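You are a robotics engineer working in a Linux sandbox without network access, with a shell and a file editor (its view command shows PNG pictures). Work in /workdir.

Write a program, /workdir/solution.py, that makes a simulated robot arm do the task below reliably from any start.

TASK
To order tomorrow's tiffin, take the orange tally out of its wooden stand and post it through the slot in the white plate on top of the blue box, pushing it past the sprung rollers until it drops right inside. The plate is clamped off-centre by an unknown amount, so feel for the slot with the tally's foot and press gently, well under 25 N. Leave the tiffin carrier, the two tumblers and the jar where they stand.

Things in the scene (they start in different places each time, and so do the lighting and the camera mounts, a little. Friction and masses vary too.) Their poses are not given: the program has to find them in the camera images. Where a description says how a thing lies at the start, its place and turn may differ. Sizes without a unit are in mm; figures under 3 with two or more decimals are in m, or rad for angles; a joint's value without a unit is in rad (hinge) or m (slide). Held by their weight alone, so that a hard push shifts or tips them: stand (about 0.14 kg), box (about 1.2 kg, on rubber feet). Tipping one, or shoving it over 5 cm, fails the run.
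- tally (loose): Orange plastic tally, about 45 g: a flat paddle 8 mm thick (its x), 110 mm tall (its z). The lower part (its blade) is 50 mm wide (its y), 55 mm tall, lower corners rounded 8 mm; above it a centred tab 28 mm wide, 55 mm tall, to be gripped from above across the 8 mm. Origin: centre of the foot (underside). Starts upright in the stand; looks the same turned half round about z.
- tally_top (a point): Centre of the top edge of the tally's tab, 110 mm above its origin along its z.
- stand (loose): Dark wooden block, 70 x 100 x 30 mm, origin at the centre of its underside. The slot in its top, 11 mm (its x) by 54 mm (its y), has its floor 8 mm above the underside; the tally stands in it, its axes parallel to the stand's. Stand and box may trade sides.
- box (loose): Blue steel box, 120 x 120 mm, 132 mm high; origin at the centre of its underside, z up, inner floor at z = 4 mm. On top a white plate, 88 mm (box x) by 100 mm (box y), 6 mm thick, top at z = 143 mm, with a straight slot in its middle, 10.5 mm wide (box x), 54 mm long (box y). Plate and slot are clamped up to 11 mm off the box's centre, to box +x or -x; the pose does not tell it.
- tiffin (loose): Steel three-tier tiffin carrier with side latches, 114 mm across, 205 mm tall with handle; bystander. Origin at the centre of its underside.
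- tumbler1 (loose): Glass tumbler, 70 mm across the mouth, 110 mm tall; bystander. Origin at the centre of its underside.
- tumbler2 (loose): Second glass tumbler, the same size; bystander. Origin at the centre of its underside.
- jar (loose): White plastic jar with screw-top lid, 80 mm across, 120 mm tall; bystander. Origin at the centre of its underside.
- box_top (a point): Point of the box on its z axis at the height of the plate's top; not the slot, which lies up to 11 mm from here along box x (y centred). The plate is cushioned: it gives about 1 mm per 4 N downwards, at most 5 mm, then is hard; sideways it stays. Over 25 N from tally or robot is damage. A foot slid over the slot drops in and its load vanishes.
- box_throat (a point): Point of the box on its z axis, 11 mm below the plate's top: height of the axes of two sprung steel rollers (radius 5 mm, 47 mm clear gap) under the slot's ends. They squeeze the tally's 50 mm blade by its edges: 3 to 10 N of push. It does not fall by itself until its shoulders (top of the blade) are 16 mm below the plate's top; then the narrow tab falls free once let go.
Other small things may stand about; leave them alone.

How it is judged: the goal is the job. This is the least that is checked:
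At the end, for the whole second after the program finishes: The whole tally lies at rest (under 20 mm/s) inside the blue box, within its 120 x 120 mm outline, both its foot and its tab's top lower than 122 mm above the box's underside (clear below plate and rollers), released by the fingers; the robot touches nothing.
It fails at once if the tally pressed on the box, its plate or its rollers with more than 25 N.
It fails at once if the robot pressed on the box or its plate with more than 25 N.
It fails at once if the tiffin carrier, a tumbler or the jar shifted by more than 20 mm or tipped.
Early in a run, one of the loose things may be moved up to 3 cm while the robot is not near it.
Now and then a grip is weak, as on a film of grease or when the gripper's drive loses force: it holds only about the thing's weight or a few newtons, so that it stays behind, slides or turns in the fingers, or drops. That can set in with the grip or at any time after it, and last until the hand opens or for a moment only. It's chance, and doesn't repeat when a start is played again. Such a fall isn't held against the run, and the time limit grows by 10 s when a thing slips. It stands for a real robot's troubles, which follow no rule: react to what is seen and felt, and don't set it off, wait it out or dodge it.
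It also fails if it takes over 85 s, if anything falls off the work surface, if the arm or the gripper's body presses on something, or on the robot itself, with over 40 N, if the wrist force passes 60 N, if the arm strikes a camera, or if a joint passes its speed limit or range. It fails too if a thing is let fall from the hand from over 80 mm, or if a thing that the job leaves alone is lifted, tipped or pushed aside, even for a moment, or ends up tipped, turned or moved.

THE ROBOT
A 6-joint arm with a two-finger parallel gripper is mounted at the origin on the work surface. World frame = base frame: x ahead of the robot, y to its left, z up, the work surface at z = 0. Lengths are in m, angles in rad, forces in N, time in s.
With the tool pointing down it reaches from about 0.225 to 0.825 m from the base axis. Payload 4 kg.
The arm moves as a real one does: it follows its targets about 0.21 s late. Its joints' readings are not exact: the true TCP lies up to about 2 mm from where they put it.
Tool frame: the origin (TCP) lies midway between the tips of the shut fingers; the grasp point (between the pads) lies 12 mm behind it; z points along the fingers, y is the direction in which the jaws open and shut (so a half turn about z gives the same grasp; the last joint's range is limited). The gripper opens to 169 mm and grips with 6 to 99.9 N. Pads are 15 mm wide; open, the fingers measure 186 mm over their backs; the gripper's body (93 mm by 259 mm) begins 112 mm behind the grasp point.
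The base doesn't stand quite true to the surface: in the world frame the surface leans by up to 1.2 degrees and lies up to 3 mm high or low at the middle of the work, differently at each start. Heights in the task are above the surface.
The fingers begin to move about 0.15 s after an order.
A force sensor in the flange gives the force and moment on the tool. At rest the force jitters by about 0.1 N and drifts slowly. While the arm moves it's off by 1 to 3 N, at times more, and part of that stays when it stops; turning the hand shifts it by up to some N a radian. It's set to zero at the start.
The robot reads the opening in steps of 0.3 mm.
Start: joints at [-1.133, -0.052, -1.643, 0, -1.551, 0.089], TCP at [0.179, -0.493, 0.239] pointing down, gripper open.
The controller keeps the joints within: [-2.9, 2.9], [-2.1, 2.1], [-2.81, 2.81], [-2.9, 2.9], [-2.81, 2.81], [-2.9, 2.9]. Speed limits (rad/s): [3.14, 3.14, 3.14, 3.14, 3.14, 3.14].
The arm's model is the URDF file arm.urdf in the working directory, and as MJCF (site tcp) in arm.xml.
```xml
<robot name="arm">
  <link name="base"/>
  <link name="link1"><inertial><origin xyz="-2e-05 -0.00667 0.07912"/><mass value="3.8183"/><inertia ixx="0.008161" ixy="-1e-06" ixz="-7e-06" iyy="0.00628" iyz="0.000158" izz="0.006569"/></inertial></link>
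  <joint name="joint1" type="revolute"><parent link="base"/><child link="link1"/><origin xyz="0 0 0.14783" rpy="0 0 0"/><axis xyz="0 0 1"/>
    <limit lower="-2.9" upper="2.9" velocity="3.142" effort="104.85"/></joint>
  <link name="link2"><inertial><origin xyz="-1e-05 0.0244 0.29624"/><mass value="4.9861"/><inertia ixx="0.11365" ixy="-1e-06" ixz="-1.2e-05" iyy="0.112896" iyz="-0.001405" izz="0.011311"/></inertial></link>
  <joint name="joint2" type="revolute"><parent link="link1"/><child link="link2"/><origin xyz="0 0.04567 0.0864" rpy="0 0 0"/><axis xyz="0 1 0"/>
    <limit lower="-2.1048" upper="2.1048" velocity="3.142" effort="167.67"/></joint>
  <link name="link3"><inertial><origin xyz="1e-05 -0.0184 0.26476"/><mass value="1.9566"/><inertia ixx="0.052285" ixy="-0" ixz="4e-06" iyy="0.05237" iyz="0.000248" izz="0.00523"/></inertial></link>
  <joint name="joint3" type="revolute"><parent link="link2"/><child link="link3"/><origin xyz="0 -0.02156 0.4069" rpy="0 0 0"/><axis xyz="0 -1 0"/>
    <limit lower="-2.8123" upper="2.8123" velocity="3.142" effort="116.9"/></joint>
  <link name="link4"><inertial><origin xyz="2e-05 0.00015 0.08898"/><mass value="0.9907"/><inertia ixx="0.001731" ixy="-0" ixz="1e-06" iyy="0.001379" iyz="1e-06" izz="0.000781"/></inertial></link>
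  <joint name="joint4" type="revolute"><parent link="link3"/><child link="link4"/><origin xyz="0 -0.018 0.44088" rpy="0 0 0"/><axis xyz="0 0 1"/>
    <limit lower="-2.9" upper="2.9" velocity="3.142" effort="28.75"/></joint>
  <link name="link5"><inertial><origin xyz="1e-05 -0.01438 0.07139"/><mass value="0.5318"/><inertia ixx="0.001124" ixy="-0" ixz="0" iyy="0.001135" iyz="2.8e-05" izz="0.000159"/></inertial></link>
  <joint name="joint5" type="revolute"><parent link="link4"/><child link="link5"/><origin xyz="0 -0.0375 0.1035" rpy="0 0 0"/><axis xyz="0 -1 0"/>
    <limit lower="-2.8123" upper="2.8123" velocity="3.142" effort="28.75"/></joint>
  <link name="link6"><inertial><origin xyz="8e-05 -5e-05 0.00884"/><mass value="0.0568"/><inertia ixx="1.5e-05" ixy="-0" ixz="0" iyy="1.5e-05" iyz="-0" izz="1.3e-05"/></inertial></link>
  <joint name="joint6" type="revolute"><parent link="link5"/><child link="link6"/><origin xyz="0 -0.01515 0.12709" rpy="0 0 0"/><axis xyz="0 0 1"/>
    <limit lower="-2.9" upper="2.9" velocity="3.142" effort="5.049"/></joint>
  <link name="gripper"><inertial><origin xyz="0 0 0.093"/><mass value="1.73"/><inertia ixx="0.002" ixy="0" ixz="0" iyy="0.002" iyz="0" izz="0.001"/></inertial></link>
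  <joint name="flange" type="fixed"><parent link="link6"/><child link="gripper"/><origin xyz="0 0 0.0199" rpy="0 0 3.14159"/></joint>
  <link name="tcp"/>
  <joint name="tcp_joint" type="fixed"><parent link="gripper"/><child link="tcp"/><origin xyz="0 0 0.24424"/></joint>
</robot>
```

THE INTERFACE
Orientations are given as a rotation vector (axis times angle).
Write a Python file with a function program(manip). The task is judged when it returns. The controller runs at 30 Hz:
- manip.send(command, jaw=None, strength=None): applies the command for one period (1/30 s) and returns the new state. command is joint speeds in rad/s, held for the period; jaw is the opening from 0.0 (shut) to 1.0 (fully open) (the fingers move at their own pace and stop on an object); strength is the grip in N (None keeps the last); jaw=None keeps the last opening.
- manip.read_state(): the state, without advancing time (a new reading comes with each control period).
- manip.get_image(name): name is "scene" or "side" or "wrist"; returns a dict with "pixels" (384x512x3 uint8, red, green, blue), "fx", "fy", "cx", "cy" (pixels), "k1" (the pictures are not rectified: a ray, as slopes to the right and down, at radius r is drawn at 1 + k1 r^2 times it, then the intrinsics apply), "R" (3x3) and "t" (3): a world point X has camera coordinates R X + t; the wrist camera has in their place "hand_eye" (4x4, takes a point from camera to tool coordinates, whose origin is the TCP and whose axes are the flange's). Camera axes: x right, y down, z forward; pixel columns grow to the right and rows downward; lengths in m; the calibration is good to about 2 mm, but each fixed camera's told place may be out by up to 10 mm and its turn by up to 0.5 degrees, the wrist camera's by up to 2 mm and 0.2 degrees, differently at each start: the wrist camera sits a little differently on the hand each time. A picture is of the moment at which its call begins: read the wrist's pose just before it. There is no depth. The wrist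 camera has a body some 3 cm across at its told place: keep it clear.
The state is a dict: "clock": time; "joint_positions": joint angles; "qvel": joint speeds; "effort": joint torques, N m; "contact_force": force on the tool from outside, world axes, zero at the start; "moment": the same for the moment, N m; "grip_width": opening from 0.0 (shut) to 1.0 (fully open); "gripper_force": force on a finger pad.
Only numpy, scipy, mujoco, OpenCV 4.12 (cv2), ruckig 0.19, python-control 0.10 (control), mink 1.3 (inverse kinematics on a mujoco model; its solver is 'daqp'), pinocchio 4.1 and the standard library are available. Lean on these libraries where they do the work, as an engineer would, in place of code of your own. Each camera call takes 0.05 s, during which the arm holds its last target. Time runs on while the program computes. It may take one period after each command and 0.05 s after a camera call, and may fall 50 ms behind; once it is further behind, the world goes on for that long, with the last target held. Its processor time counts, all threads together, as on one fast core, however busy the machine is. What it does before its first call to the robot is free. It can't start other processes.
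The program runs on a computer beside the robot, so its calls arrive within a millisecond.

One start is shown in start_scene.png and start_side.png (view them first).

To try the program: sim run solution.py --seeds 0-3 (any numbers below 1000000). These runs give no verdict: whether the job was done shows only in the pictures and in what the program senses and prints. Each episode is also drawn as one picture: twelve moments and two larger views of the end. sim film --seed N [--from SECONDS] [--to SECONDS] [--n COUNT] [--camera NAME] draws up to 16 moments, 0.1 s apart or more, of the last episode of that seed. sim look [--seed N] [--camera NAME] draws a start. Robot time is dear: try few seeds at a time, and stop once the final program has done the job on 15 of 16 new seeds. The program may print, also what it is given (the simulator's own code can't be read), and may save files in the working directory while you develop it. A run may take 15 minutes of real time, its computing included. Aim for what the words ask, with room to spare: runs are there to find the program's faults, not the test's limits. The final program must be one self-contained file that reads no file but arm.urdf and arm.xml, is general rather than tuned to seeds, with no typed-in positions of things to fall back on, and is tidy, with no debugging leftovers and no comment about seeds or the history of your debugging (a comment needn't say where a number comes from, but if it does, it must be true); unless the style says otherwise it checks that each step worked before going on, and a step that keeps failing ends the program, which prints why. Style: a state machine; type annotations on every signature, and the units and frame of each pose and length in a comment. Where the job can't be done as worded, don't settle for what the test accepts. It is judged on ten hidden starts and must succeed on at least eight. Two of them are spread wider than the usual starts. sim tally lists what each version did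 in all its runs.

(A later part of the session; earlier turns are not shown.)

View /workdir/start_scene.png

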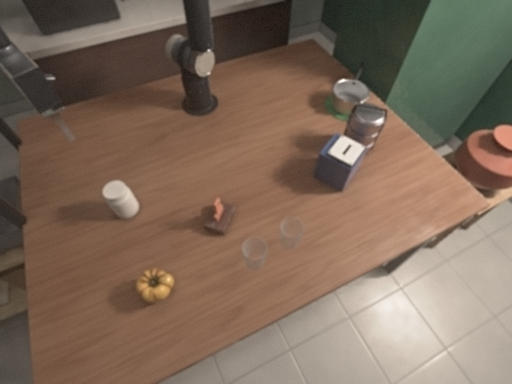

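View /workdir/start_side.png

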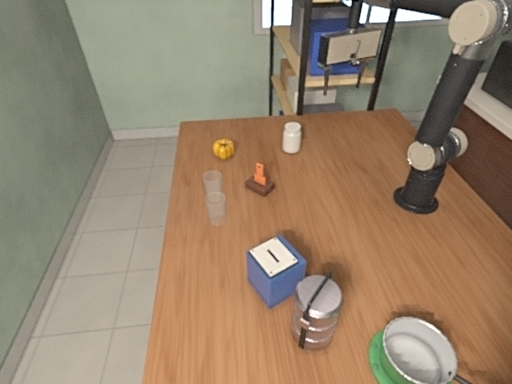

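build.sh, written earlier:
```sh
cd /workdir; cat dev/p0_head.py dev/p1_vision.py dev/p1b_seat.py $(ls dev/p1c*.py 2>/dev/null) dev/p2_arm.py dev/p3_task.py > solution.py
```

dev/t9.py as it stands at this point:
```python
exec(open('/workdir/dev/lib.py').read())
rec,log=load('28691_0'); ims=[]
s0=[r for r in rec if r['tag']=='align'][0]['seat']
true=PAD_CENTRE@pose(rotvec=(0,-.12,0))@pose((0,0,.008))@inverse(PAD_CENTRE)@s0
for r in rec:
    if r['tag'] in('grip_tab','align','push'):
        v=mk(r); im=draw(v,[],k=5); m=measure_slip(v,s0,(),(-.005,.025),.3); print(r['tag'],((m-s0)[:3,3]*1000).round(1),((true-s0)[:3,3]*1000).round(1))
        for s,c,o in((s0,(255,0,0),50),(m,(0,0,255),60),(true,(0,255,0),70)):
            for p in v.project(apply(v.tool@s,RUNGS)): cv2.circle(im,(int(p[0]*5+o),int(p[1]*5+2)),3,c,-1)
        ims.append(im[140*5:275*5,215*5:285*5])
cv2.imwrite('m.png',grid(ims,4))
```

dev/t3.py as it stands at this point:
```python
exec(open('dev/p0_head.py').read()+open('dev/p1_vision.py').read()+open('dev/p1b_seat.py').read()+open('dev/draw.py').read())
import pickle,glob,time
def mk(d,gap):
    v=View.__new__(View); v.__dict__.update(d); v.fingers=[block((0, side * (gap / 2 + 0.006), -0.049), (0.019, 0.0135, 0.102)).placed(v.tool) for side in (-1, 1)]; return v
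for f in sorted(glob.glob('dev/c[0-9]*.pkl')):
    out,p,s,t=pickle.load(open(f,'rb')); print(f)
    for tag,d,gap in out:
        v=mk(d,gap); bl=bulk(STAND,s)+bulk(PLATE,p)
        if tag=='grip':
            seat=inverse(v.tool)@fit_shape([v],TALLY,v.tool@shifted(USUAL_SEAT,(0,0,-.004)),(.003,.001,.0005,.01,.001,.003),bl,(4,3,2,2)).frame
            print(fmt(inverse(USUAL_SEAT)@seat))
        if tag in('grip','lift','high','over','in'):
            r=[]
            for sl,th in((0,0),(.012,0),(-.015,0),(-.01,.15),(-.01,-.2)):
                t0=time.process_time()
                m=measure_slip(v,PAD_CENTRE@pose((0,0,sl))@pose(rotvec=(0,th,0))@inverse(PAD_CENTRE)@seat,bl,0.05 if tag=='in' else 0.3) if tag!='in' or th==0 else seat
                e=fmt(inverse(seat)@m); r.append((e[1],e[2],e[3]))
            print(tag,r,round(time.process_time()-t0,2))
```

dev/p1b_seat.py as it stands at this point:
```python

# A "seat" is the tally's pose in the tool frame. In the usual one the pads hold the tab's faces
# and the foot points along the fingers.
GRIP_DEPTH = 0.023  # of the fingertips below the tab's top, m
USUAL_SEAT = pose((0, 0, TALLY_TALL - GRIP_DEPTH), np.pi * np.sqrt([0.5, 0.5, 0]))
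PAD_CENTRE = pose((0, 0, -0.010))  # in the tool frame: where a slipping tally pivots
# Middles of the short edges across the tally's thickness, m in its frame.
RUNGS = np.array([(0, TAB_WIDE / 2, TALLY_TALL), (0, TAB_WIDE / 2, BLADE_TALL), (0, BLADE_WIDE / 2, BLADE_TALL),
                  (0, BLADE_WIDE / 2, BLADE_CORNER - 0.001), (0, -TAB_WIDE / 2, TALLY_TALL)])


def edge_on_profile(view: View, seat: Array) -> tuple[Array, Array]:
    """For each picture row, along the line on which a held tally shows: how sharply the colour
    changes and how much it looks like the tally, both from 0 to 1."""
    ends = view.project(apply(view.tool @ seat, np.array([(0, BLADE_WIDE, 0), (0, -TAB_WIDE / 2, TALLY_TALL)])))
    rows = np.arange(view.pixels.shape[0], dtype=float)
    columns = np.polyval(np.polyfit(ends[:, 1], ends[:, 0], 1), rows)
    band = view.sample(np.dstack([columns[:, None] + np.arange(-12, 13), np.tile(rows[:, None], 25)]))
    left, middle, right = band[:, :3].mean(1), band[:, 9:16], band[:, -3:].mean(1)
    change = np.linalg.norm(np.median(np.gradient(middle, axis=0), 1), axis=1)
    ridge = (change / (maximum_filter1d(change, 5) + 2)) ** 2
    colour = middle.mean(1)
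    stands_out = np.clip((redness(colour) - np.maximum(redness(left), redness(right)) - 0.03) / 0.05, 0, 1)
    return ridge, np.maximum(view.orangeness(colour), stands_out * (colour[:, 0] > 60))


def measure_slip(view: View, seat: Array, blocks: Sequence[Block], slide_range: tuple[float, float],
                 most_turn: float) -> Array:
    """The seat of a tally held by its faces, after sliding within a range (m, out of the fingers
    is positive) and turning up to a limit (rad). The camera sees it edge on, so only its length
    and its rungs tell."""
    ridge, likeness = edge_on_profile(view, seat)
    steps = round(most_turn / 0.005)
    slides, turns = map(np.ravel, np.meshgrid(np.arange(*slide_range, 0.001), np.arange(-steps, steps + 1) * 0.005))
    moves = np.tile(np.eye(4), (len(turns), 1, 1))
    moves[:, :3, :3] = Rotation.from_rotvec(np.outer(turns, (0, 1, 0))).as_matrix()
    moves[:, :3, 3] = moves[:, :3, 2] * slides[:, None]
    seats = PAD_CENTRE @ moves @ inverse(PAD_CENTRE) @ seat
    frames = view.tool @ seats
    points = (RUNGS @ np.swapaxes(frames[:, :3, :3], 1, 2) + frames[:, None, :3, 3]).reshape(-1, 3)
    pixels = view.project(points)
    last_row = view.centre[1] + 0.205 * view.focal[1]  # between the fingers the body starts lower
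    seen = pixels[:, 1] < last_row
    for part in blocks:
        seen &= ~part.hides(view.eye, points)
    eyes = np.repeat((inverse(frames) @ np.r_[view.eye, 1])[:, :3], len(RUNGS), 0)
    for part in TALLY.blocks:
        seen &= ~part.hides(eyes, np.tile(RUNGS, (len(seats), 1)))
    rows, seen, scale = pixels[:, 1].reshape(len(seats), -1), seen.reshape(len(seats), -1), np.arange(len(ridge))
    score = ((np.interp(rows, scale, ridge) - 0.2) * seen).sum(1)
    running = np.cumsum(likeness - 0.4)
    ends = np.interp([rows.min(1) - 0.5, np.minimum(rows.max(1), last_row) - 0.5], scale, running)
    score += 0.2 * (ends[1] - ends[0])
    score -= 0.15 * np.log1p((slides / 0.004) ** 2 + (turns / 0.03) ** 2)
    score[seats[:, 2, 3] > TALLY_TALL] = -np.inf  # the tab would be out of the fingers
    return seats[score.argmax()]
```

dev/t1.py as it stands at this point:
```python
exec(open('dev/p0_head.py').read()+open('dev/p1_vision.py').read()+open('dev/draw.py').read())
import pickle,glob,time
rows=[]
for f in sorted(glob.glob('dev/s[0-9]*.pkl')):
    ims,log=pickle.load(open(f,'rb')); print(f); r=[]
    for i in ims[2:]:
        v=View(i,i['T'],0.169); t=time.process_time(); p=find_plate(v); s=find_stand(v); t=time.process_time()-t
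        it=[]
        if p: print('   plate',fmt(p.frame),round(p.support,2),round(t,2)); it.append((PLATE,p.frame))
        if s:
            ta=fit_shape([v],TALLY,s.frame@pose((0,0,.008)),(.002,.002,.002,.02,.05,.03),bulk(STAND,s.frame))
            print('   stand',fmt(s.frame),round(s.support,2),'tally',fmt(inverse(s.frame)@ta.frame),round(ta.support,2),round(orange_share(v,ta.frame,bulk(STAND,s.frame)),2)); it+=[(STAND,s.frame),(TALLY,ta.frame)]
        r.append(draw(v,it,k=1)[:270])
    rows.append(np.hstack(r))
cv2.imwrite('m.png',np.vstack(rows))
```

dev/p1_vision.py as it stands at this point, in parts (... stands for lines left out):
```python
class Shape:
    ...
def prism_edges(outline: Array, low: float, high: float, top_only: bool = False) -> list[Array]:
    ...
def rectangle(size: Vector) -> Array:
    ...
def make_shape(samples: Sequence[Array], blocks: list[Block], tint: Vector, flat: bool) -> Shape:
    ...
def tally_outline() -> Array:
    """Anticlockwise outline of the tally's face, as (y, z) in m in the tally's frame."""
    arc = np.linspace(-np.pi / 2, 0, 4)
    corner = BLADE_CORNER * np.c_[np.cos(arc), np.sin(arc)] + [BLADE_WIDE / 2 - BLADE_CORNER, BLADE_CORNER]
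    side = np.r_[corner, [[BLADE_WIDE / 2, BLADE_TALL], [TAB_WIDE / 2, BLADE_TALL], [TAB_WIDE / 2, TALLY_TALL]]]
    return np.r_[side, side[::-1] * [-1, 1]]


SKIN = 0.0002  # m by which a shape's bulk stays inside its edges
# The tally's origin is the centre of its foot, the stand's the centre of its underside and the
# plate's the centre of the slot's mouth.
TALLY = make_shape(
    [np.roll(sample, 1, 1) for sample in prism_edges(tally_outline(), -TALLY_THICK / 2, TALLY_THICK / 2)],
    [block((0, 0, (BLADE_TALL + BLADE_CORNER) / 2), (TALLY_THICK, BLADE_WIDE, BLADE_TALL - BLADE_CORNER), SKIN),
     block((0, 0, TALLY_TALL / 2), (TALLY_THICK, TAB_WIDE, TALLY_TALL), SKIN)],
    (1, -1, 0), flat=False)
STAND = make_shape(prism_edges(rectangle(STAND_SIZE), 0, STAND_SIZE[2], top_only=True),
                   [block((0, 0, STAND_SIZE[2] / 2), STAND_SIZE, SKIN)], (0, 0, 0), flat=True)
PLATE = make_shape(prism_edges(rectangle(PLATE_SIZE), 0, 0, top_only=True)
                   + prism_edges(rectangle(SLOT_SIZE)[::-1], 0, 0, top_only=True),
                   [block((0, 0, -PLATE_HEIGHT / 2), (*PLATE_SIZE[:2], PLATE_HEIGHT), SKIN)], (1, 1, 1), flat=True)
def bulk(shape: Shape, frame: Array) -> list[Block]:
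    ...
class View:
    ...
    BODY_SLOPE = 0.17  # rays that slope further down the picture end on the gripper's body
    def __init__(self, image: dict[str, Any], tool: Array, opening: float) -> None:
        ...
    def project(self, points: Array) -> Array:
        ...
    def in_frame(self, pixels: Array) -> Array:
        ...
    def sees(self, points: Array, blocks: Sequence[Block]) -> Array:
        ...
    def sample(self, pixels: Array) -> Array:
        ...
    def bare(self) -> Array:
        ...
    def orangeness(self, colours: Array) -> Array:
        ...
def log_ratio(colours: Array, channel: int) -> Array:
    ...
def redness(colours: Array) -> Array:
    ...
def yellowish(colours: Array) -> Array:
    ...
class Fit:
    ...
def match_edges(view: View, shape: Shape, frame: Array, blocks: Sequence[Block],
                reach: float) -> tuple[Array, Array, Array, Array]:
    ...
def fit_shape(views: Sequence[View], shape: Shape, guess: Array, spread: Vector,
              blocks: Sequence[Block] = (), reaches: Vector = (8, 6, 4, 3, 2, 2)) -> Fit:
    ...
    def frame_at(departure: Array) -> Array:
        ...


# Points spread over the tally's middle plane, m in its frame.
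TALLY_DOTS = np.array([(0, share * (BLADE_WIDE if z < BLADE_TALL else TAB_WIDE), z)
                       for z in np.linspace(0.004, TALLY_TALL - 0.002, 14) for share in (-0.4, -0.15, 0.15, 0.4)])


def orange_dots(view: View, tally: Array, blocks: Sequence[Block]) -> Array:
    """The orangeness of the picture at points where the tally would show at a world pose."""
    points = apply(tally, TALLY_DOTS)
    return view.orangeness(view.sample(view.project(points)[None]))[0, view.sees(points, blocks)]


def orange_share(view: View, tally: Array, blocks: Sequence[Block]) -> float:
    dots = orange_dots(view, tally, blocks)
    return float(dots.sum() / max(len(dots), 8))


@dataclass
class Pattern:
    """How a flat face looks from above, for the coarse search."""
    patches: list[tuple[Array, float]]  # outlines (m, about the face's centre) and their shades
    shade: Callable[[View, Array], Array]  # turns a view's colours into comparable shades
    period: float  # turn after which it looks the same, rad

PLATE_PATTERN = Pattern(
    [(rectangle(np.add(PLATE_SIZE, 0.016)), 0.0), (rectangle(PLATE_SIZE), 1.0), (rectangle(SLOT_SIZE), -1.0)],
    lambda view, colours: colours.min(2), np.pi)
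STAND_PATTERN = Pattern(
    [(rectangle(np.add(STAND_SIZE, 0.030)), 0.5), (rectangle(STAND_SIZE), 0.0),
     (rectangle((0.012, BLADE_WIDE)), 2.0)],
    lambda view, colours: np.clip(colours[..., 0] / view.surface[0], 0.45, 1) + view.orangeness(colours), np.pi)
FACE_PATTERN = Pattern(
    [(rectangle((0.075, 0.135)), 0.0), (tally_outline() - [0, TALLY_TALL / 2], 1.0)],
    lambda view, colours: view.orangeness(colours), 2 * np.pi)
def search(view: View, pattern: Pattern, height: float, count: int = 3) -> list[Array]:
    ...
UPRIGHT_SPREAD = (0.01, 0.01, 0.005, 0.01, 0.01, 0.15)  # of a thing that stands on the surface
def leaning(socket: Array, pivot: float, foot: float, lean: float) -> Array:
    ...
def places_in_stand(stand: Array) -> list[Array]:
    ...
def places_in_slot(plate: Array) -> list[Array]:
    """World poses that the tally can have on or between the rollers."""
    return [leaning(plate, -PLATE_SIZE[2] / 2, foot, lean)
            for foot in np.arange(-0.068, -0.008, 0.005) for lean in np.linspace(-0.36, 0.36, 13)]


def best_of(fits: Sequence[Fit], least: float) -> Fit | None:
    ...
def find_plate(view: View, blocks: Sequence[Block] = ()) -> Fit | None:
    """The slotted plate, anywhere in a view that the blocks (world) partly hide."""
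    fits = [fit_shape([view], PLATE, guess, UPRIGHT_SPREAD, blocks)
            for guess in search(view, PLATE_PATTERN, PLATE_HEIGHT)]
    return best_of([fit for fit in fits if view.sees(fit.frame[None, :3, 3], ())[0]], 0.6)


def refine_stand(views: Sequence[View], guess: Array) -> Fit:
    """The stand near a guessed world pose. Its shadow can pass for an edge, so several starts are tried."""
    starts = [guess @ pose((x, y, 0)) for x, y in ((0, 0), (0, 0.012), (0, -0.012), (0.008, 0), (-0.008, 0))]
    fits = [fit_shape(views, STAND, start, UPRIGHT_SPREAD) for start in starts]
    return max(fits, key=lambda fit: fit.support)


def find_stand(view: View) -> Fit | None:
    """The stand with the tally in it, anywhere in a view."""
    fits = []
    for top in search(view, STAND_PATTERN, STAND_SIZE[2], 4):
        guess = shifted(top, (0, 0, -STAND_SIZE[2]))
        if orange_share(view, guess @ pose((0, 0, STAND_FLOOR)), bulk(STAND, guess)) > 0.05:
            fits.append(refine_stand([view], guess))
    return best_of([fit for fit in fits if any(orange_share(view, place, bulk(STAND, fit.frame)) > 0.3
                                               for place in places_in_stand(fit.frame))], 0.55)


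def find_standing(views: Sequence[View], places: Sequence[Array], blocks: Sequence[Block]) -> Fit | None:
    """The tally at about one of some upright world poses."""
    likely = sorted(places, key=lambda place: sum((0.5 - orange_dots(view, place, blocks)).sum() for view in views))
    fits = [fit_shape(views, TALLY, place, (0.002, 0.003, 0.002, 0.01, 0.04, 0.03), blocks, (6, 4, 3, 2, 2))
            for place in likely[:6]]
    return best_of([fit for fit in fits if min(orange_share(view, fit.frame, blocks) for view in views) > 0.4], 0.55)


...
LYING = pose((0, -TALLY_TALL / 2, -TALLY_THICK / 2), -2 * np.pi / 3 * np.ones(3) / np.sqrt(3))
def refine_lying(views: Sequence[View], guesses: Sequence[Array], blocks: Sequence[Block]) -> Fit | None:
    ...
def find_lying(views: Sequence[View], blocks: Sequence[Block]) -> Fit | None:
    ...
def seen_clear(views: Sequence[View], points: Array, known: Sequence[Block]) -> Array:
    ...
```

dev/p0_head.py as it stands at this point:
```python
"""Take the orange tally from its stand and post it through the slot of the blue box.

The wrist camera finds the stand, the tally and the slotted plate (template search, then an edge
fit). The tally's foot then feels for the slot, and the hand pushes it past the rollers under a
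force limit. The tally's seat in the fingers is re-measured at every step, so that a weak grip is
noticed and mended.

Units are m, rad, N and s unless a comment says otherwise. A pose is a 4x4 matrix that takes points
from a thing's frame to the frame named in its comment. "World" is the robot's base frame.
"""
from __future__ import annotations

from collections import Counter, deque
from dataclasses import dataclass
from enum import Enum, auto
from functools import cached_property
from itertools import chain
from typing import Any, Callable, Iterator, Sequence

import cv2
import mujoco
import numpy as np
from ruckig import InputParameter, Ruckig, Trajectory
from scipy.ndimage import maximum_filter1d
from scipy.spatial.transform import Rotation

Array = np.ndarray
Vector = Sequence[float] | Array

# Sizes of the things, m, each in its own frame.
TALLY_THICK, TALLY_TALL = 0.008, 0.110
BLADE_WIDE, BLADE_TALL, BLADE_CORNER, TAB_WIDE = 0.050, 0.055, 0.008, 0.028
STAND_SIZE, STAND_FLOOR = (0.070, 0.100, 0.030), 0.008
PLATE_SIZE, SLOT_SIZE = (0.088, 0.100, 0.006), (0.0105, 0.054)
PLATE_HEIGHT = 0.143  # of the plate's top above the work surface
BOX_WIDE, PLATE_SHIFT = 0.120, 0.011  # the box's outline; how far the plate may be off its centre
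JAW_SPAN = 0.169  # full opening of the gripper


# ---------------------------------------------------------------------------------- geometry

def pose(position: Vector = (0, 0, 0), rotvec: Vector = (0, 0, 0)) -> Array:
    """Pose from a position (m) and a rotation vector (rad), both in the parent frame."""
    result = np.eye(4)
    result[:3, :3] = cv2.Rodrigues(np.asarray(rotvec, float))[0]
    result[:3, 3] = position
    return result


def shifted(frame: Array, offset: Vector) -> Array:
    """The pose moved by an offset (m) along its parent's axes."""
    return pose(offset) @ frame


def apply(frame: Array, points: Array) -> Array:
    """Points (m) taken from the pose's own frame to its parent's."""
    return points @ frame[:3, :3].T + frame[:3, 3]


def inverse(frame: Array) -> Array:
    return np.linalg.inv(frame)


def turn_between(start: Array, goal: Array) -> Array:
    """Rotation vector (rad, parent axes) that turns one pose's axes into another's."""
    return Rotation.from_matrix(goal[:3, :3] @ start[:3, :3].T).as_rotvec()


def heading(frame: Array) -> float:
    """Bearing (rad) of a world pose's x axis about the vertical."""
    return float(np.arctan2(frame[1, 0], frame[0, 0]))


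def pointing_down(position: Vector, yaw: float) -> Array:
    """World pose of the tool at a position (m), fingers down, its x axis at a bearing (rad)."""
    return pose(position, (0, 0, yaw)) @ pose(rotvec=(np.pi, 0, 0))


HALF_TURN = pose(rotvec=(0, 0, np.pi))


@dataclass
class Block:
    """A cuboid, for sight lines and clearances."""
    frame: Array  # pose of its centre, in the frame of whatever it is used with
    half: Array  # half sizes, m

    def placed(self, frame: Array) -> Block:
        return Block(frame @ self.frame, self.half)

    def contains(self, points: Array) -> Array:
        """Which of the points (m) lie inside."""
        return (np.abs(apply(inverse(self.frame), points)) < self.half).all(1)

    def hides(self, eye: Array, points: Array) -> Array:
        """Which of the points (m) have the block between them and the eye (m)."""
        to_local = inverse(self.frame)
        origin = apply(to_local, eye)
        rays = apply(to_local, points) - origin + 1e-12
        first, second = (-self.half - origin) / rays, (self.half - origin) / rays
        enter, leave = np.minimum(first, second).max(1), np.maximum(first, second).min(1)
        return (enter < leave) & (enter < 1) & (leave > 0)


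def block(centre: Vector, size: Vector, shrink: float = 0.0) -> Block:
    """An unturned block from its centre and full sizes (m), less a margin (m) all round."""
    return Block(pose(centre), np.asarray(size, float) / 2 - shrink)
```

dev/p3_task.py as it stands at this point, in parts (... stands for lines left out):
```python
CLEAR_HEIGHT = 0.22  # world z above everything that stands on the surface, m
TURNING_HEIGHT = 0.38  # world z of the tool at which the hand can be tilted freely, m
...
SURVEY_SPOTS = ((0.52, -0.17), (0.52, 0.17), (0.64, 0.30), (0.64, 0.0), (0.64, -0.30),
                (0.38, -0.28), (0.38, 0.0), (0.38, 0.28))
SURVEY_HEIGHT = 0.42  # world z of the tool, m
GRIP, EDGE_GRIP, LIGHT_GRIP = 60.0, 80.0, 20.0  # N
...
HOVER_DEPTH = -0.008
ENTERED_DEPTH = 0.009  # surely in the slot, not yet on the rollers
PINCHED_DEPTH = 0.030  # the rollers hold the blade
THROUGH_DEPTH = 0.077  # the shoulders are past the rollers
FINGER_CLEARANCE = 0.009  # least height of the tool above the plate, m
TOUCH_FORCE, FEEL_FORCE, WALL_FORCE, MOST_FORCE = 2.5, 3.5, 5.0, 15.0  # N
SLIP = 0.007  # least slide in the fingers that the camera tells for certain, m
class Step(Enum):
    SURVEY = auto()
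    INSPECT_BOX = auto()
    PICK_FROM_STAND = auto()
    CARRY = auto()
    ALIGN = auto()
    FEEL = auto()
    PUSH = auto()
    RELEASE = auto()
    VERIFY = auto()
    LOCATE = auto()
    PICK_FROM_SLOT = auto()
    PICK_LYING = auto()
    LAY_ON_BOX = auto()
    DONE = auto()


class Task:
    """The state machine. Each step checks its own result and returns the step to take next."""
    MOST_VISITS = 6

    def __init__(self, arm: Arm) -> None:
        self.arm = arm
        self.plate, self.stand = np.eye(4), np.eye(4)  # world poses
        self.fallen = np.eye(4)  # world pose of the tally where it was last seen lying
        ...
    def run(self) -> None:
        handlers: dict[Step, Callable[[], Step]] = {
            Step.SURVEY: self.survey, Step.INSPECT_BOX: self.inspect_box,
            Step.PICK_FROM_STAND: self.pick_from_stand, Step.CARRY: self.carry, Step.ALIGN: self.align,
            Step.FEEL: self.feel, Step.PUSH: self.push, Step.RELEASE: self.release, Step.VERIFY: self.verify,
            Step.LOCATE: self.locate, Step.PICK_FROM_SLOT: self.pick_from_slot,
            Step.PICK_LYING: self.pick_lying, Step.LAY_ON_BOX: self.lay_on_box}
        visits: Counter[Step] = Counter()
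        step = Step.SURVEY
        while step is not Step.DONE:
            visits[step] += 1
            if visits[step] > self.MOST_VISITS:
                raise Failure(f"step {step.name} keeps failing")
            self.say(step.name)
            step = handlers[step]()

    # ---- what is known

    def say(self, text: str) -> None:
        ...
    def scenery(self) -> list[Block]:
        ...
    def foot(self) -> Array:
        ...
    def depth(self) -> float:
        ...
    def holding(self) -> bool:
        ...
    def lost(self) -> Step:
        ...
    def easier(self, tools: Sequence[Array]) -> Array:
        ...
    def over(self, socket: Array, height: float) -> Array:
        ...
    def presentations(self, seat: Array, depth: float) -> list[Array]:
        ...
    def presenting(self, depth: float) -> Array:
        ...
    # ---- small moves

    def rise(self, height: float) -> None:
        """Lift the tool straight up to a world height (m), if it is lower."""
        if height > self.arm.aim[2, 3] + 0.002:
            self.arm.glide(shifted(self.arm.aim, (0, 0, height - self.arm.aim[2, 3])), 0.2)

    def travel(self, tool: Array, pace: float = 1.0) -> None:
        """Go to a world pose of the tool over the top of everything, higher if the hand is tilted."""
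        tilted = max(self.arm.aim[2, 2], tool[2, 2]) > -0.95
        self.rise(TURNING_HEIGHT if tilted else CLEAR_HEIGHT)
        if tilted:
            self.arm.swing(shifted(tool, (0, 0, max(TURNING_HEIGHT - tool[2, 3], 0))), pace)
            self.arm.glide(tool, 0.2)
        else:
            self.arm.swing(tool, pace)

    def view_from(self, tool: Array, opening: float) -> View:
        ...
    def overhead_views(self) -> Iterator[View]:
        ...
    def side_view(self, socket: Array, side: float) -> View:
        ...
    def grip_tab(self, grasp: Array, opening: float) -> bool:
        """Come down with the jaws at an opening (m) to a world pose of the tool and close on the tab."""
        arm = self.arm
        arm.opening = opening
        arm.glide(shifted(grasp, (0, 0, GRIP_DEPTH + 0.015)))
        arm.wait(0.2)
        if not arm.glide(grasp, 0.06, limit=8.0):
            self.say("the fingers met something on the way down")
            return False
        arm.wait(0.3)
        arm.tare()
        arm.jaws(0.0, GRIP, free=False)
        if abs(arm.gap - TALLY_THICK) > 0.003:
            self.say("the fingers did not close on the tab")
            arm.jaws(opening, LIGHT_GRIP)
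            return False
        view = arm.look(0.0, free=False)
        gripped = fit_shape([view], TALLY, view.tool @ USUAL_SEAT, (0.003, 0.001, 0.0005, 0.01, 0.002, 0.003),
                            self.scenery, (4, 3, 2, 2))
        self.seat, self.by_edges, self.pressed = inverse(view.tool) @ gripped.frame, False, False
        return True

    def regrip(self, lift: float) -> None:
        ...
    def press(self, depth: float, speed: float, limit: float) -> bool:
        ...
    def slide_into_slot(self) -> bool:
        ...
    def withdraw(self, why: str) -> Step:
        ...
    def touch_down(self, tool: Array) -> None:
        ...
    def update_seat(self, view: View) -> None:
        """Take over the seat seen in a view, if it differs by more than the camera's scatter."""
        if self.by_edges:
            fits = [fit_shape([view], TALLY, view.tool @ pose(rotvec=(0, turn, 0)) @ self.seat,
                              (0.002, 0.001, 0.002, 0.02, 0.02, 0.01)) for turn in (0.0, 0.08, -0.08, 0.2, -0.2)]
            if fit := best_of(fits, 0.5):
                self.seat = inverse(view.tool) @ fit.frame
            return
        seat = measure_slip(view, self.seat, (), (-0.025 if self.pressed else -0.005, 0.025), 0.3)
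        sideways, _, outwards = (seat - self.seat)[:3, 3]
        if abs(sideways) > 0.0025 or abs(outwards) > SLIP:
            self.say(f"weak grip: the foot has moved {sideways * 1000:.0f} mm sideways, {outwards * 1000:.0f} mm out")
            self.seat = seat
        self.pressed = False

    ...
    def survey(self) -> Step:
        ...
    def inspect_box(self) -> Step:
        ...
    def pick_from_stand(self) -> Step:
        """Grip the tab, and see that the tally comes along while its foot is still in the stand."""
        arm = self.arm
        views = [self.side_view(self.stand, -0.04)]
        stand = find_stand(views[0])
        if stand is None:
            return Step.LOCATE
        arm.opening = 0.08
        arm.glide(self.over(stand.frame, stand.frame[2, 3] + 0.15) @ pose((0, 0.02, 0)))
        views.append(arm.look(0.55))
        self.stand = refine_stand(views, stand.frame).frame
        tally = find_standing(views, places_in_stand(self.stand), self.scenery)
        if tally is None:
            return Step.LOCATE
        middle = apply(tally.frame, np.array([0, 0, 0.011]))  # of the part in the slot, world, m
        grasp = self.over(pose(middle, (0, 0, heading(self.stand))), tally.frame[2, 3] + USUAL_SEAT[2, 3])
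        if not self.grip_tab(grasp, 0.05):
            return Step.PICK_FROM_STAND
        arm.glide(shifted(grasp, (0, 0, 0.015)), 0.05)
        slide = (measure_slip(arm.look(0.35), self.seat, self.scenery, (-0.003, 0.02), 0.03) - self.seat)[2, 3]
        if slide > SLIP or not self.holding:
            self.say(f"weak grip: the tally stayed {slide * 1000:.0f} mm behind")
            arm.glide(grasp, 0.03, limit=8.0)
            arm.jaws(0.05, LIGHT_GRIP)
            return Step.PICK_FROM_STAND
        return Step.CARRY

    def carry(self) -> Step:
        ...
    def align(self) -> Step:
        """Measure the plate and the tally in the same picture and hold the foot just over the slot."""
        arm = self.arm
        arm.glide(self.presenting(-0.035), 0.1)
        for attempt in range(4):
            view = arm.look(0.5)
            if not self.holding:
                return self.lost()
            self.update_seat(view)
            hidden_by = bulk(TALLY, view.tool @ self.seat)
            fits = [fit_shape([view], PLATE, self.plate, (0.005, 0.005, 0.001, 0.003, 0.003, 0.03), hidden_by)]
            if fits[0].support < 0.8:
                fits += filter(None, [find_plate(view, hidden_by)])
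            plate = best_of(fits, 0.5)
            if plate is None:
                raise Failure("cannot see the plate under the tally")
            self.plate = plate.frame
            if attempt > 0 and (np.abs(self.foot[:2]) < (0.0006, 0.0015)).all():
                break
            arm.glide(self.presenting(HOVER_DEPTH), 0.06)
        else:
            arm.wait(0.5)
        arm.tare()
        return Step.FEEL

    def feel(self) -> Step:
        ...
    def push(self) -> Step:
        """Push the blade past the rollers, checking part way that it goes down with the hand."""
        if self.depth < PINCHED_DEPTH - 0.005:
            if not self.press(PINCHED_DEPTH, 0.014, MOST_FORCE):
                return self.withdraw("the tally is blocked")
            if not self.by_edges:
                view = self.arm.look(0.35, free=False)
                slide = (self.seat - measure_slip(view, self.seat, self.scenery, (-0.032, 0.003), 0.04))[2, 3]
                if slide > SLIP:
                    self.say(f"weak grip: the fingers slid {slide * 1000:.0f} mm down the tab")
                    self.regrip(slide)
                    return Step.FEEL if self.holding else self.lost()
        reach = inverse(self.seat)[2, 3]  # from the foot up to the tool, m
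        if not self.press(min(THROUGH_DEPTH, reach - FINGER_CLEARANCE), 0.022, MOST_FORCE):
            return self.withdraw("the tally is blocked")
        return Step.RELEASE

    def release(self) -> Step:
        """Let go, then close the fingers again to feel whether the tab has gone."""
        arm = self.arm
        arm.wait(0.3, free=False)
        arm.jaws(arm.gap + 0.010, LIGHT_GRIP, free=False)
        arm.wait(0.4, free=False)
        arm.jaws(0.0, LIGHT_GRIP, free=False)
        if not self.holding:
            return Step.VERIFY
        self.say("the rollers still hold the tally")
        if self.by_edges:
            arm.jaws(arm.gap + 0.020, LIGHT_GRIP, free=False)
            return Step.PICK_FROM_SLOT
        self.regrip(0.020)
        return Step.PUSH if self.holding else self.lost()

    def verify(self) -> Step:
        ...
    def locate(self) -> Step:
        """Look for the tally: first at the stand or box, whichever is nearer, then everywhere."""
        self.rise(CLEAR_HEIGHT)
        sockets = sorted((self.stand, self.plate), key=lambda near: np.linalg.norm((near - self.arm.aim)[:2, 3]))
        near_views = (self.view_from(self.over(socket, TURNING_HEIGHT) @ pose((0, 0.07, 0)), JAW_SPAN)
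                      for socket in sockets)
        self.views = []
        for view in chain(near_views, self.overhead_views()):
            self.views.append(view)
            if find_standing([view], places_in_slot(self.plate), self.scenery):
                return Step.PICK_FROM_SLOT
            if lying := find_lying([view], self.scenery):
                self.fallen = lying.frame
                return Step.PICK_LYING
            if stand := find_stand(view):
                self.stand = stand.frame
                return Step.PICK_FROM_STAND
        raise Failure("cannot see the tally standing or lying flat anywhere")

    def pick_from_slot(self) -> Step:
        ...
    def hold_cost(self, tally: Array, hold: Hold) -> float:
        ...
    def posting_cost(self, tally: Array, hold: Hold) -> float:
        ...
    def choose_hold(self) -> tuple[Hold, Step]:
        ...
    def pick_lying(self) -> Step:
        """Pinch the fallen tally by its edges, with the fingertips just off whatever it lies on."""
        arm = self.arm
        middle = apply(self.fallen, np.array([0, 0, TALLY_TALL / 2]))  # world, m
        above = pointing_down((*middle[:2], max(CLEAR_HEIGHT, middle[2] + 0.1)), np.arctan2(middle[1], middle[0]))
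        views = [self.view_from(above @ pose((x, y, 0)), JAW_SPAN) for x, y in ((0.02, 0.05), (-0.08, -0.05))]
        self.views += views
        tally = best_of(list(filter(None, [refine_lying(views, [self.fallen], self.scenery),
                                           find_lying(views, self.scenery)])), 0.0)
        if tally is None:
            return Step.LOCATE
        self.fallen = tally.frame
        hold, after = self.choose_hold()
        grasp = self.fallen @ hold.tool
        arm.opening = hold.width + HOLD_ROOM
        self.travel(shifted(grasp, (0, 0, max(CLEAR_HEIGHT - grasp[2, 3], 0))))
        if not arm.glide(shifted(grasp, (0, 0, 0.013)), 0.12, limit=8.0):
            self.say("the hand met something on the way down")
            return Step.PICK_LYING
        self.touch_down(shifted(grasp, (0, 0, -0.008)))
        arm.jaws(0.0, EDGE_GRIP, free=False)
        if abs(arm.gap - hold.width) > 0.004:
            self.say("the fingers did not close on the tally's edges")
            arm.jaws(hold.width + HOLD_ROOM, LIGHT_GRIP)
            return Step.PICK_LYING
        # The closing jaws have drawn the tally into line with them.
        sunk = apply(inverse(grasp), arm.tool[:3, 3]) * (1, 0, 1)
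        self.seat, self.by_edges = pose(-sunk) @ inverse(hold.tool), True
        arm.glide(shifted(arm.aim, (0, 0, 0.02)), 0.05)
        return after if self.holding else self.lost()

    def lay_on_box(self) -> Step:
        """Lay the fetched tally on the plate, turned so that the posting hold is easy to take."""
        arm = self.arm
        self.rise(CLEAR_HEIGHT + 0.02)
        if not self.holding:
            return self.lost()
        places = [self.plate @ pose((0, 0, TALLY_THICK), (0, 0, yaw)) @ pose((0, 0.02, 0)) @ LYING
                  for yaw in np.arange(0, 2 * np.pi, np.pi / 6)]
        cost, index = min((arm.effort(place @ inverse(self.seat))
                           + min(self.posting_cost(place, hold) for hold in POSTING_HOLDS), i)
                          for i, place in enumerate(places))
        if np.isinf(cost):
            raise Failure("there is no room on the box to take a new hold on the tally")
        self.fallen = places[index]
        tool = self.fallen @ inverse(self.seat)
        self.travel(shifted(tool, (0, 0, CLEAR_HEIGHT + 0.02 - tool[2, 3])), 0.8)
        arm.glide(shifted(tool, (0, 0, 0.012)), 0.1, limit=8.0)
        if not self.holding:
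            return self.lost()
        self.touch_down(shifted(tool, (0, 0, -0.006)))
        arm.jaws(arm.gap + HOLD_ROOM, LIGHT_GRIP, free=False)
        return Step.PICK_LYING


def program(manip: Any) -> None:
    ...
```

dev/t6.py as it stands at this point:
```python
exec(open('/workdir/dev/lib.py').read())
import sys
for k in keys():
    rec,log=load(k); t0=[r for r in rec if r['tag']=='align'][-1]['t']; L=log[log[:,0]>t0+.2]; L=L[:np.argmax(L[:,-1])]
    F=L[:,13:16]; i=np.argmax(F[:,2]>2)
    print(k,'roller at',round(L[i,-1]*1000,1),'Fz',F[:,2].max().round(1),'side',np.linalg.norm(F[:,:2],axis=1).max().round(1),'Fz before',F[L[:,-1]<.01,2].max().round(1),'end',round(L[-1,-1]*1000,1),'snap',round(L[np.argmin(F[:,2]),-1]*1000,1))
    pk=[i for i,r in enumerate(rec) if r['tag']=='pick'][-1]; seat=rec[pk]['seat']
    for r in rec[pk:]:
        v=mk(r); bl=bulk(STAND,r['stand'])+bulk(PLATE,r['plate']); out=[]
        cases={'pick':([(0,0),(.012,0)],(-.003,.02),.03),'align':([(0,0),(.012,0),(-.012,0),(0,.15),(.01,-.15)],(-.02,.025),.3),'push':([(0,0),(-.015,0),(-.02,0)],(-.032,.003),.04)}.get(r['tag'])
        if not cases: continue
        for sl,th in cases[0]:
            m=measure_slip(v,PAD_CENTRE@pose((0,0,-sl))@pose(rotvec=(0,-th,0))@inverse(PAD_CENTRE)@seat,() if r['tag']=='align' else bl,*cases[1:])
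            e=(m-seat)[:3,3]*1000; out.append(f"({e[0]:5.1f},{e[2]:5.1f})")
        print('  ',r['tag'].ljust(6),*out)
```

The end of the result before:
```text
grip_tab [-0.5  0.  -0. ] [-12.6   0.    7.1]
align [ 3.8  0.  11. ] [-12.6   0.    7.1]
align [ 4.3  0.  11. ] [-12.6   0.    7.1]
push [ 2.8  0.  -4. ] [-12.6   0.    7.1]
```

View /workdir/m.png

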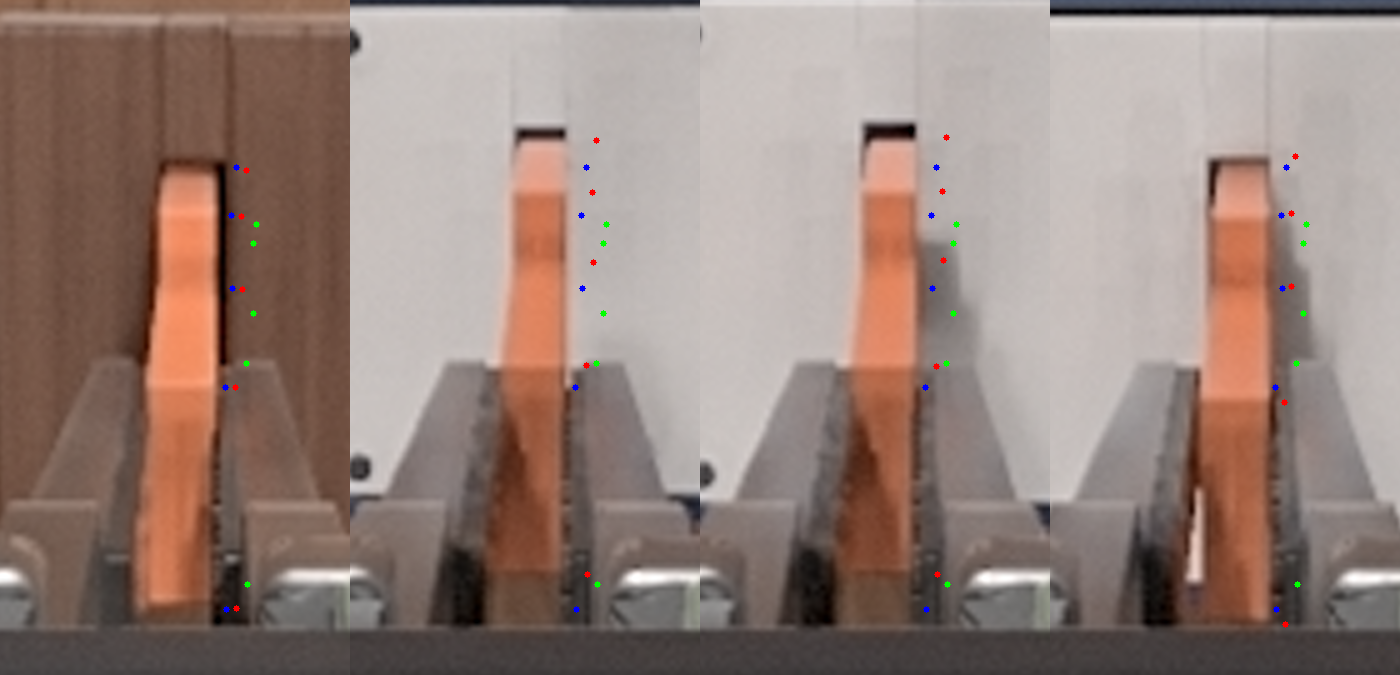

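```bash
cd /workdir; cat > dev/t9.py <<'E'
exec(open('/workdir/dev/lib.py').read())
rec,log=load('28691_0')
r=[r for r in rec if r['tag']=='push'][0]; v=mk(r); s=r['seat']; bl=bulk(PLATE,r['plate'])
for b in (bl,()):
    m=measure_slip(v,s,b,(-.032,.003),.04); print(((m-s)[:3,3]*1000).round(1), v.project(apply(v.tool@m,RUNGS))[:,1].round(1))
ri,li=edge_on_profile(v,s)
print([(i,round(float(ri[i]),2)) for i in range(160,275) if ri[i]>.25]); print(li[160:275].round(1))
E
python3 dev/t9.py
```

```text
[  0.8   0.  -25. ] [224.8 198.6 183.4 170.6 271. ]
[ -0.9   0.  -17. ] [219.9 197.  182.2 171.1 264.9]
[(170, 0.34), (171, 0.95), (173, 0.27), (174, 0.39), (177, 0.28), (178, 0.4), (179, 0.39), (183, 0.89), (184, 0.5), (191, 0.4), (192, 0.61), (197, 0.8), (198, 0.53), (208, 0.32), (213, 0.3), (219, 0.87), (220, 0.83), (224, 0.35), (225, 0.66), (226, 0.31), (241, 0.42), (242, 0.51), (245, 0.44), (248, 0.43), (254, 0.42), (258, 0.3), (259, 0.28), (262, 0.29), (263, 0.58), (264, 0.37), (266, 0.84)]
[0.  0.  0.  0.  0.  0.  0.  0.  0.  0.  0.3 1.  1.  1.  1.  1.  1.  1.
 1.  1.  1.  1.  1.  1.  1.  1.  1.  1.  1.  1.  1.  1.  1.  1.  1.  1.
 1.  1.  1.  1.  1.  1.  1.  1.  1.  1.  1.  1.  1.  1.  1.  1.  1.  1.
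 1.  1.  1.  1.  1.  1.  1.  1.  1.  1.  1.  1.  1.  1.  1.  1.  1.  1.
 1.  1.  1.  1.  1.  1.  1.  1.  1.  1.  1.  1.  1.  1.  1.  1.  1.  1.
 1.  1.  1.  1.  1.  1.  1.  1.  1.  1.  1.  1.  1.  1.  0.9 1.  1.  0.5
 0.  0.  0.  0.  0.  0.  0. ]
```

```bash
cd /workdir; python3 - <<'E'
s=open('dev/p1b_seat.py').read()
s=s.replace("maximum_filter1d(change, 5) + 2)","maximum_filter1d(change, 5) + 4)").replace("scale, ridge) - 0.2)","scale, ridge) - 0.1)")
open('dev/p1b_seat.py','w').write(s)

s=open('dev/p1_vision.py').read()
s=s.replace('''def orange_dots(view: View, tally: Array, blocks: Sequence[Block]) -> Array:
    """The orangeness of the picture at points where the tally would show at a world pose."""
    points = apply(tally, TALLY_DOTS)
    return view.orangeness(view.sample(view.project(points)[None]))[0, view.sees(points, blocks)]
''','''def orange_dots(view: View, tally: Array, blocks: Sequence[Block]) -> Array:
    """The orangeness of the picture at points where the tally would show at a world pose.

    Over the white plate its faces look pale, so there any reddish tinge counts."""
    points = apply(tally, TALLY_DOTS)
    colours = view.sample(view.project(points)[None])[0]
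    orange = view.orangeness(colours)
    for part in blocks:
        if part.white:
            over_white = part.hides(view.eye, view.eye + 3 * (points - view.eye))
            orange[over_white] = np.clip((redness(colours[over_white]) - 0.1) / 0.08, 0, 1)
    return orange[view.sees(points, blocks)]
''')
s=s.replace("[block((0, 0, -PLATE_HEIGHT / 2), (*PLATE_SIZE[:2], PLATE_HEIGHT), SKIN)], (1, 1, 1), flat=True)",
"[block((0, 0, -PLATE_HEIGHT / 2), (*PLATE_SIZE[:2], PLATE_HEIGHT), SKIN),\n                    replace(block((0, 0, -PLATE_SIZE[2] / 2), PLATE_SIZE, SKIN), white=True)], (1, 1, 1), flat=True)")
s=s.replace('''    return [leaning(plate, -PLATE_SIZE[2] / 2, foot, lean)
            for foot in np.arange(-0.068, -0.008, 0.005) for lean in np.linspace(-0.36, 0.36, 13)]''',
'''    return [leaning(plate @ pose(rotvec=(tip, 0, 0)), -PLATE_SIZE[2] / 2, foot, lean)
            for foot in np.arange(-0.068, -0.008, 0.008) for lean in np.linspace(-0.42, 0.42, 15)
            for tip in ((0.0, 0.15, -0.15) if foot > -0.025 else (0.0,))]''')
s=s.replace("(0.002, 0.003, 0.002, 0.01, 0.04, 0.03)","(0.002, 0.003, 0.003, 0.03, 0.04, 0.03)")
a=s.index("def find_stand("); b=s.index("def find_standing(")
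s=s[:a]+'''def is_stand(view: View, frame: Array) -> bool:
    """Whether what shows at a world pose is at the surface's height, dark, and has orange in it."""
    top = apply(frame, np.c_[rectangle((0.05, 0.08)), np.full(4, STAND_SIZE[2])])
    dark = np.median(view.sample(view.project(top)[None])[..., 0]) < view.surface[0]
    return bool(abs(frame[2, 3]) < 0.025 and dark
                and any(orange_share(view, place, bulk(STAND, frame)) > 0.3 for place in places_in_stand(frame)))


def find_stand(view: View, blocks: Sequence[Block] = ()) -> Fit | None:
    """The stand with the tally in it, anywhere in a view but behind the blocks (world)."""
    fits = []
    for top in search(view, STAND_PATTERN, STAND_SIZE[2], 4):
        guess = shifted(top, (0, 0, -STAND_SIZE[2]))
        if view.sees(top[None, :3, 3], blocks)[0] and orange_share(view, guess, bulk(STAND, guess)) > 0.05:
            fits.append(refine_stand([view], guess))
    return best_of([fit for fit in fits if is_stand(view, fit.frame)], 0.55)


'''+s[b:]
s=s.replace("return best_of([fit for fit in fits if view.sees(fit.frame[None, :3, 3], ())[0]], 0.6)",
"return best_of([fit for fit in fits\n                    if view.sees(fit.frame[None, :3, 3], ())[0] and abs(fit.frame[2, 3] - PLATE_HEIGHT) < 0.025], 0.6)")
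open('dev/p1_vision.py','w').write(s)

s=open('dev/p0_head.py').read()
s=s.replace("import dataclass\n","import dataclass, replace\n").replace("    half: Array  # half sizes, m\n","    half: Array  # half sizes, m\n    white: bool = False\n").replace("return Block(frame @ self.frame, self.half)","return replace(self, frame=frame @ self.frame)")
open('dev/p0_head.py','w').write(s)

s=open('dev/p3_task.py').read()
s=s.replace("stand = find_stand(views[0])","stand = find_stand(views[0], bulk(PLATE, self.plate))").replace("stand := find_stand(view)","stand := find_stand(view, bulk(PLATE, self.plate))")
s=s.replace("        arm.glide(self.over(stand.frame, stand.frame[2, 3] + 0.15) @ pose((0, 0.02, 0)))\n","        self.descend(self.over(stand.frame, stand.frame[2, 3] + 0.15) @ pose((0, 0.02, 0)))\n")
s=s.replace("        arm.glide(shifted(grasp, (0, 0, GRIP_DEPTH + 0.015)))\n","        self.descend(shifted(grasp, (0, 0, GRIP_DEPTH + 0.015)))\n")
s=s.replace('''    def travel(self''','''    def descend(self, tool: Array) -> None:
        """Go straight to a world pose of the tool through space that is believed to be empty."""
        if not self.arm.glide(tool, 0.14, limit=10.0):
            self.arm.glide(shifted(self.arm.aim, (0, 0, 0.03)), 0.1, free=False)
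            raise Bump()

    def travel(self''')
s=s.replace('''        if not arm.glide(shifted(grasp, (0, 0, 0.013)), 0.12, limit=8.0):
            self.say("the hand met something on the way down")
            return Step.PICK_LYING
''','''        self.descend(shifted(grasp, (0, 0, 0.013)))
''')
s=s.replace("        arm.glide(shifted(tool, (0, 0, 0.012)), 0.1, limit=8.0)\n","        self.descend(shifted(tool, (0, 0, 0.012)))\n")
s=s.replace("        arm.glide(self.presenting(-0.035), 0.1)\n","""        if self.by_edges:  # the slanted hand hides the slot, so it is left to touch
            self.descend(self.presenting(HOVER_DEPTH - 0.004))
            arm.wait(0.7)
            arm.tare()
            return Step.FEEL
        self.descend(self.presenting(-0.035))
""")
s=s.replace("            step = handlers[step]()\n","""            try:
                step = handlers[step]()
            except Bump:
                self.say("the hand met something unexpected and drew back")
""")
s=s.replace('''class Task:
''','''class Bump(Exception):
    """An unexpected contact; the step is tried again."""


class Task:
''')
a=s.index("        if self.by_edges:\n            fits"); b=s.index("        seat = measure_slip(view, self.seat, (), (")
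s=s[:a]+s[b:]
s=s.replace("""                    self.regrip(slide)
""","""                    self.regrip(slide - SLIP)  # erring towards a deeper hold
                    self.seat = self.seat @ pose((0, 0, SLIP))
""")
open('dev/p3_task.py','w').write(s)
E
sh dev/build.sh; python3 dev/t9.py | head -2; sed -i "s/r\['tag'\]=='pick'/r['tag'] in('pick','pick_from_stand')/; s/for k in keys():/for k in sys.argv[1:] or keys()[:7]:/; s/.get(r\['tag'\])/.get(r['tag'].split('_')[0])/; s/(-.02,.025),.3/(-.005,.025),.3/; s/(-.012,0),(0,.15)/(0,.15)/" dev/t6.py; OMP_NUM_THREADS=1 python3 dev/t6.py
cat > dev/t10.py <<'E'
exec(open('/workdir/dev/lib.py').read())
for k,t0 in (('28691_0',24),('29869_0',17.5),('31686_0',35)):
    rec,log=load(k); p=rec[-1]['plate']; R=[r for r in rec if r['t']>t0][:8]
    for r in R:
        v=mk(r); t=time.process_time(); f=find_standing([v],places_in_slot(p),bulk(PLATE,p)); t=time.process_time()-t; l=find_lying([v],bulk(PLATE,p))
        print(k,round(r['t'],1),f and (fmt(inverse(p)@f.frame),round(f.support,2)),'stand',bool(find_stand(v)),'lying',l and round(l.support,2),round(t,2))
E
OMP_NUM_THREADS=1 python3 dev/t10.py
```

```text
[  0.4   0.  -24. ] [224.  198.5 183.3 170.9 270.1]
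[ -0.9   0.  -17. ] [219.9 197.  182.2 171.1 264.9]
26987_0 roller at 17.4 Fz 5.5 side 2.4 Fz before 0.9 end 76.2 snap 72.4
   pick   (  0.0, -1.0) (  0.0, -1.0)
   align  (  0.5, -1.0) (  0.5, -1.0) (  0.3, -1.0) (  0.3, -2.0)
   align  (  0.5,  4.0) (  0.5,  4.0) (  0.4,  3.0) (  4.2, -3.1)
   push   (  2.4, -1.0) (  0.5,  4.0) (  0.5,  4.0)
28749_0 roller at 12.2 Fz 4.7 side 1.3 Fz before 0.7 end 75.4 snap 67.6
   pick   ( -1.0, -1.0) ( -0.5, -5.0)
   align  (  0.0, -4.0) (  0.0, -4.0) (  0.2, -2.0) (  1.1, -9.9)
   align  (  0.0, -4.0) (  5.0,-14.2) (  0.2, -2.0) (  1.1, -9.9)
   push   ( -1.4, -2.0) ( -1.4, -2.0) ( -1.4, -2.0)
31845_0 roller at 15.0 Fz 5.3 side 2.3 Fz before 0.7 end 76.3 snap 70.4
   pick   (  1.9, -0.0) (  1.9, -0.0)
   align  (  0.0,  0.0) (  0.0,  0.0) ( -0.0,  0.0) (  0.1, -1.0)
   align  (  0.0,  0.0) (  0.0,  0.0) ( -0.0,  0.0) (  0.1, -1.0)
   push   ( -1.4, -2.0) ( -1.4, -2.0) ( -1.4, -2.0)
33561_0 roller at 15.6 Fz 5.0 side 1.2 Fz before 0.9 end 76.4 snap -3.0
   pick   (  0.5, -3.0) (  0.5, -4.0)
   align  (  0.5, -1.0) (  0.5, -2.0) (  0.3, -1.0) (  0.9, -3.0)
   align  (  0.5, -2.0) (  0.5, -2.0) (  0.3, -1.0) (  0.6, -4.0)
   push   ( -0.5, -1.0) ( -0.5, -1.0) ( -0.5, -1.0)
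29309_0 roller at 12.6 Fz 3.9 side 2.1 Fz before 0.3 end 75.6 snap 67.1
   pick   (  0.9, -3.0) (  0.9, -4.0)
   align  (  0.9, -4.0) (  0.9, -4.0) (  0.7, -2.0) (  1.6, -7.9)
   align  (  0.9, -4.0) (  0.9, -4.0) (  0.7, -2.0) (  1.6, -7.9)
   push   (  0.0, -5.0) (  0.0, -5.0) (  0.0, -5.0)
30758_0 roller at 18.2 Fz 4.9 side 2.1 Fz before 0.5 end 75.8 snap 2.5
   pick   ( -1.0,  1.0) ( -1.0,  1.0)
   align  ( -1.0,  3.0) ( -1.0,  3.0) ( -1.2,  2.0) ( -1.4,  5.9)
   align  ( -1.0,  2.0) ( -1.0,  2.0) ( -1.2,  2.0) ( -0.9,  3.0)
   push   ( -1.5,  2.0) ( -1.5,  2.0) ( -1.5,  2.0)
31686_0 roller at 5.3 Fz 5.3 side 3.0 Fz before 5.3 end 77.3 snap 74.3
   pick_from_stand (  0.0,  0.0) (  0.0,  0.0)
   align  (  0.5,  0.0) (  0.5,  0.0) (  0.5,  0.0) (  0.6, -1.0)
   align  (  0.5,  0.0) (  0.5,  0.0) (  0.5,  0.0) (  0.1, -1.0)
   push   ( -0.5,  1.0) ( -0.5,  1.0) ( -0.5,  1.0)
28691_0 25.5 ([-0.4, 1.2, -13.8, 1.9, 5.9, -0.4], 0.77) stand False lying None 0.11
28691_0 28.1 ([-0.4, 0.9, -17.3, 1.8, 5.6, -0.4], 0.74) stand False lying None 0.13
28691_0 30.2 None stand True lying None 0.15
28691_0 32.7 ([2.6, -1.4, -11.5, -0.1, -17.5, -1.3], 0.85) stand False lying None 0.14
28691_0 34.9 ([-1.2, -0.2, -10.6, -9.8, -9.4, 0.1], 0.61) stand False lying 0.55 0.11
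28691_0 36.2 ([0.9, -1.0, -10.8, -11.5, -16.2, 0.6], 0.67) stand False lying None 0.11
28691_0 38.0 ([2.3, -0.1, -11.1, 1.7, -16.6, -2.8], 0.81) stand False lying None 0.12
28691_0 40.1 ([-0.3, -1.2, -11.5, -10.0, -9.5, 0.6], 0.65) stand False lying 0.55 0.15
29869_0 18.6 ([-1.2, 0.5, -12.7, 1.9, -0.5, 0.4], 0.72) stand False lying None 0.15
29869_0 20.2 ([-0.2, 2.1, -9.8, 8.3, 12.4, 0.9], 0.64) stand False lying None 0.15
29869_0 21.5 ([0.2, 2.5, -18.9, 2.8, -1.0, 2.3], 0.71) stand False lying None 0.12
29869_0 22.6 ([-0.7, 0.1, -14.4, 2.2, -0.4, 0.1], 0.83) stand False lying None 0.12
29869_0 23.9 ([-1.0, 1.6, -15.1, 2.9, -0.2, -0.4], 0.81) stand False lying None 0.13
29869_0 25.2 ([-1.2, 0.8, -13.2, 2.1, -0.4, -0.0], 0.7) stand False lying None 0.13
29869_0 26.9 ([-0.8, -2.3, -10.5, -0.3, 13.0, -0.7], 0.57) stand False lying None 0.13
29869_0 28.1 ([-0.4, -0.5, -12.0, 1.4, -3.6, -0.3], 0.73) stand False lying None 0.13
31686_0 36.4 None stand True lying None 0.12
```

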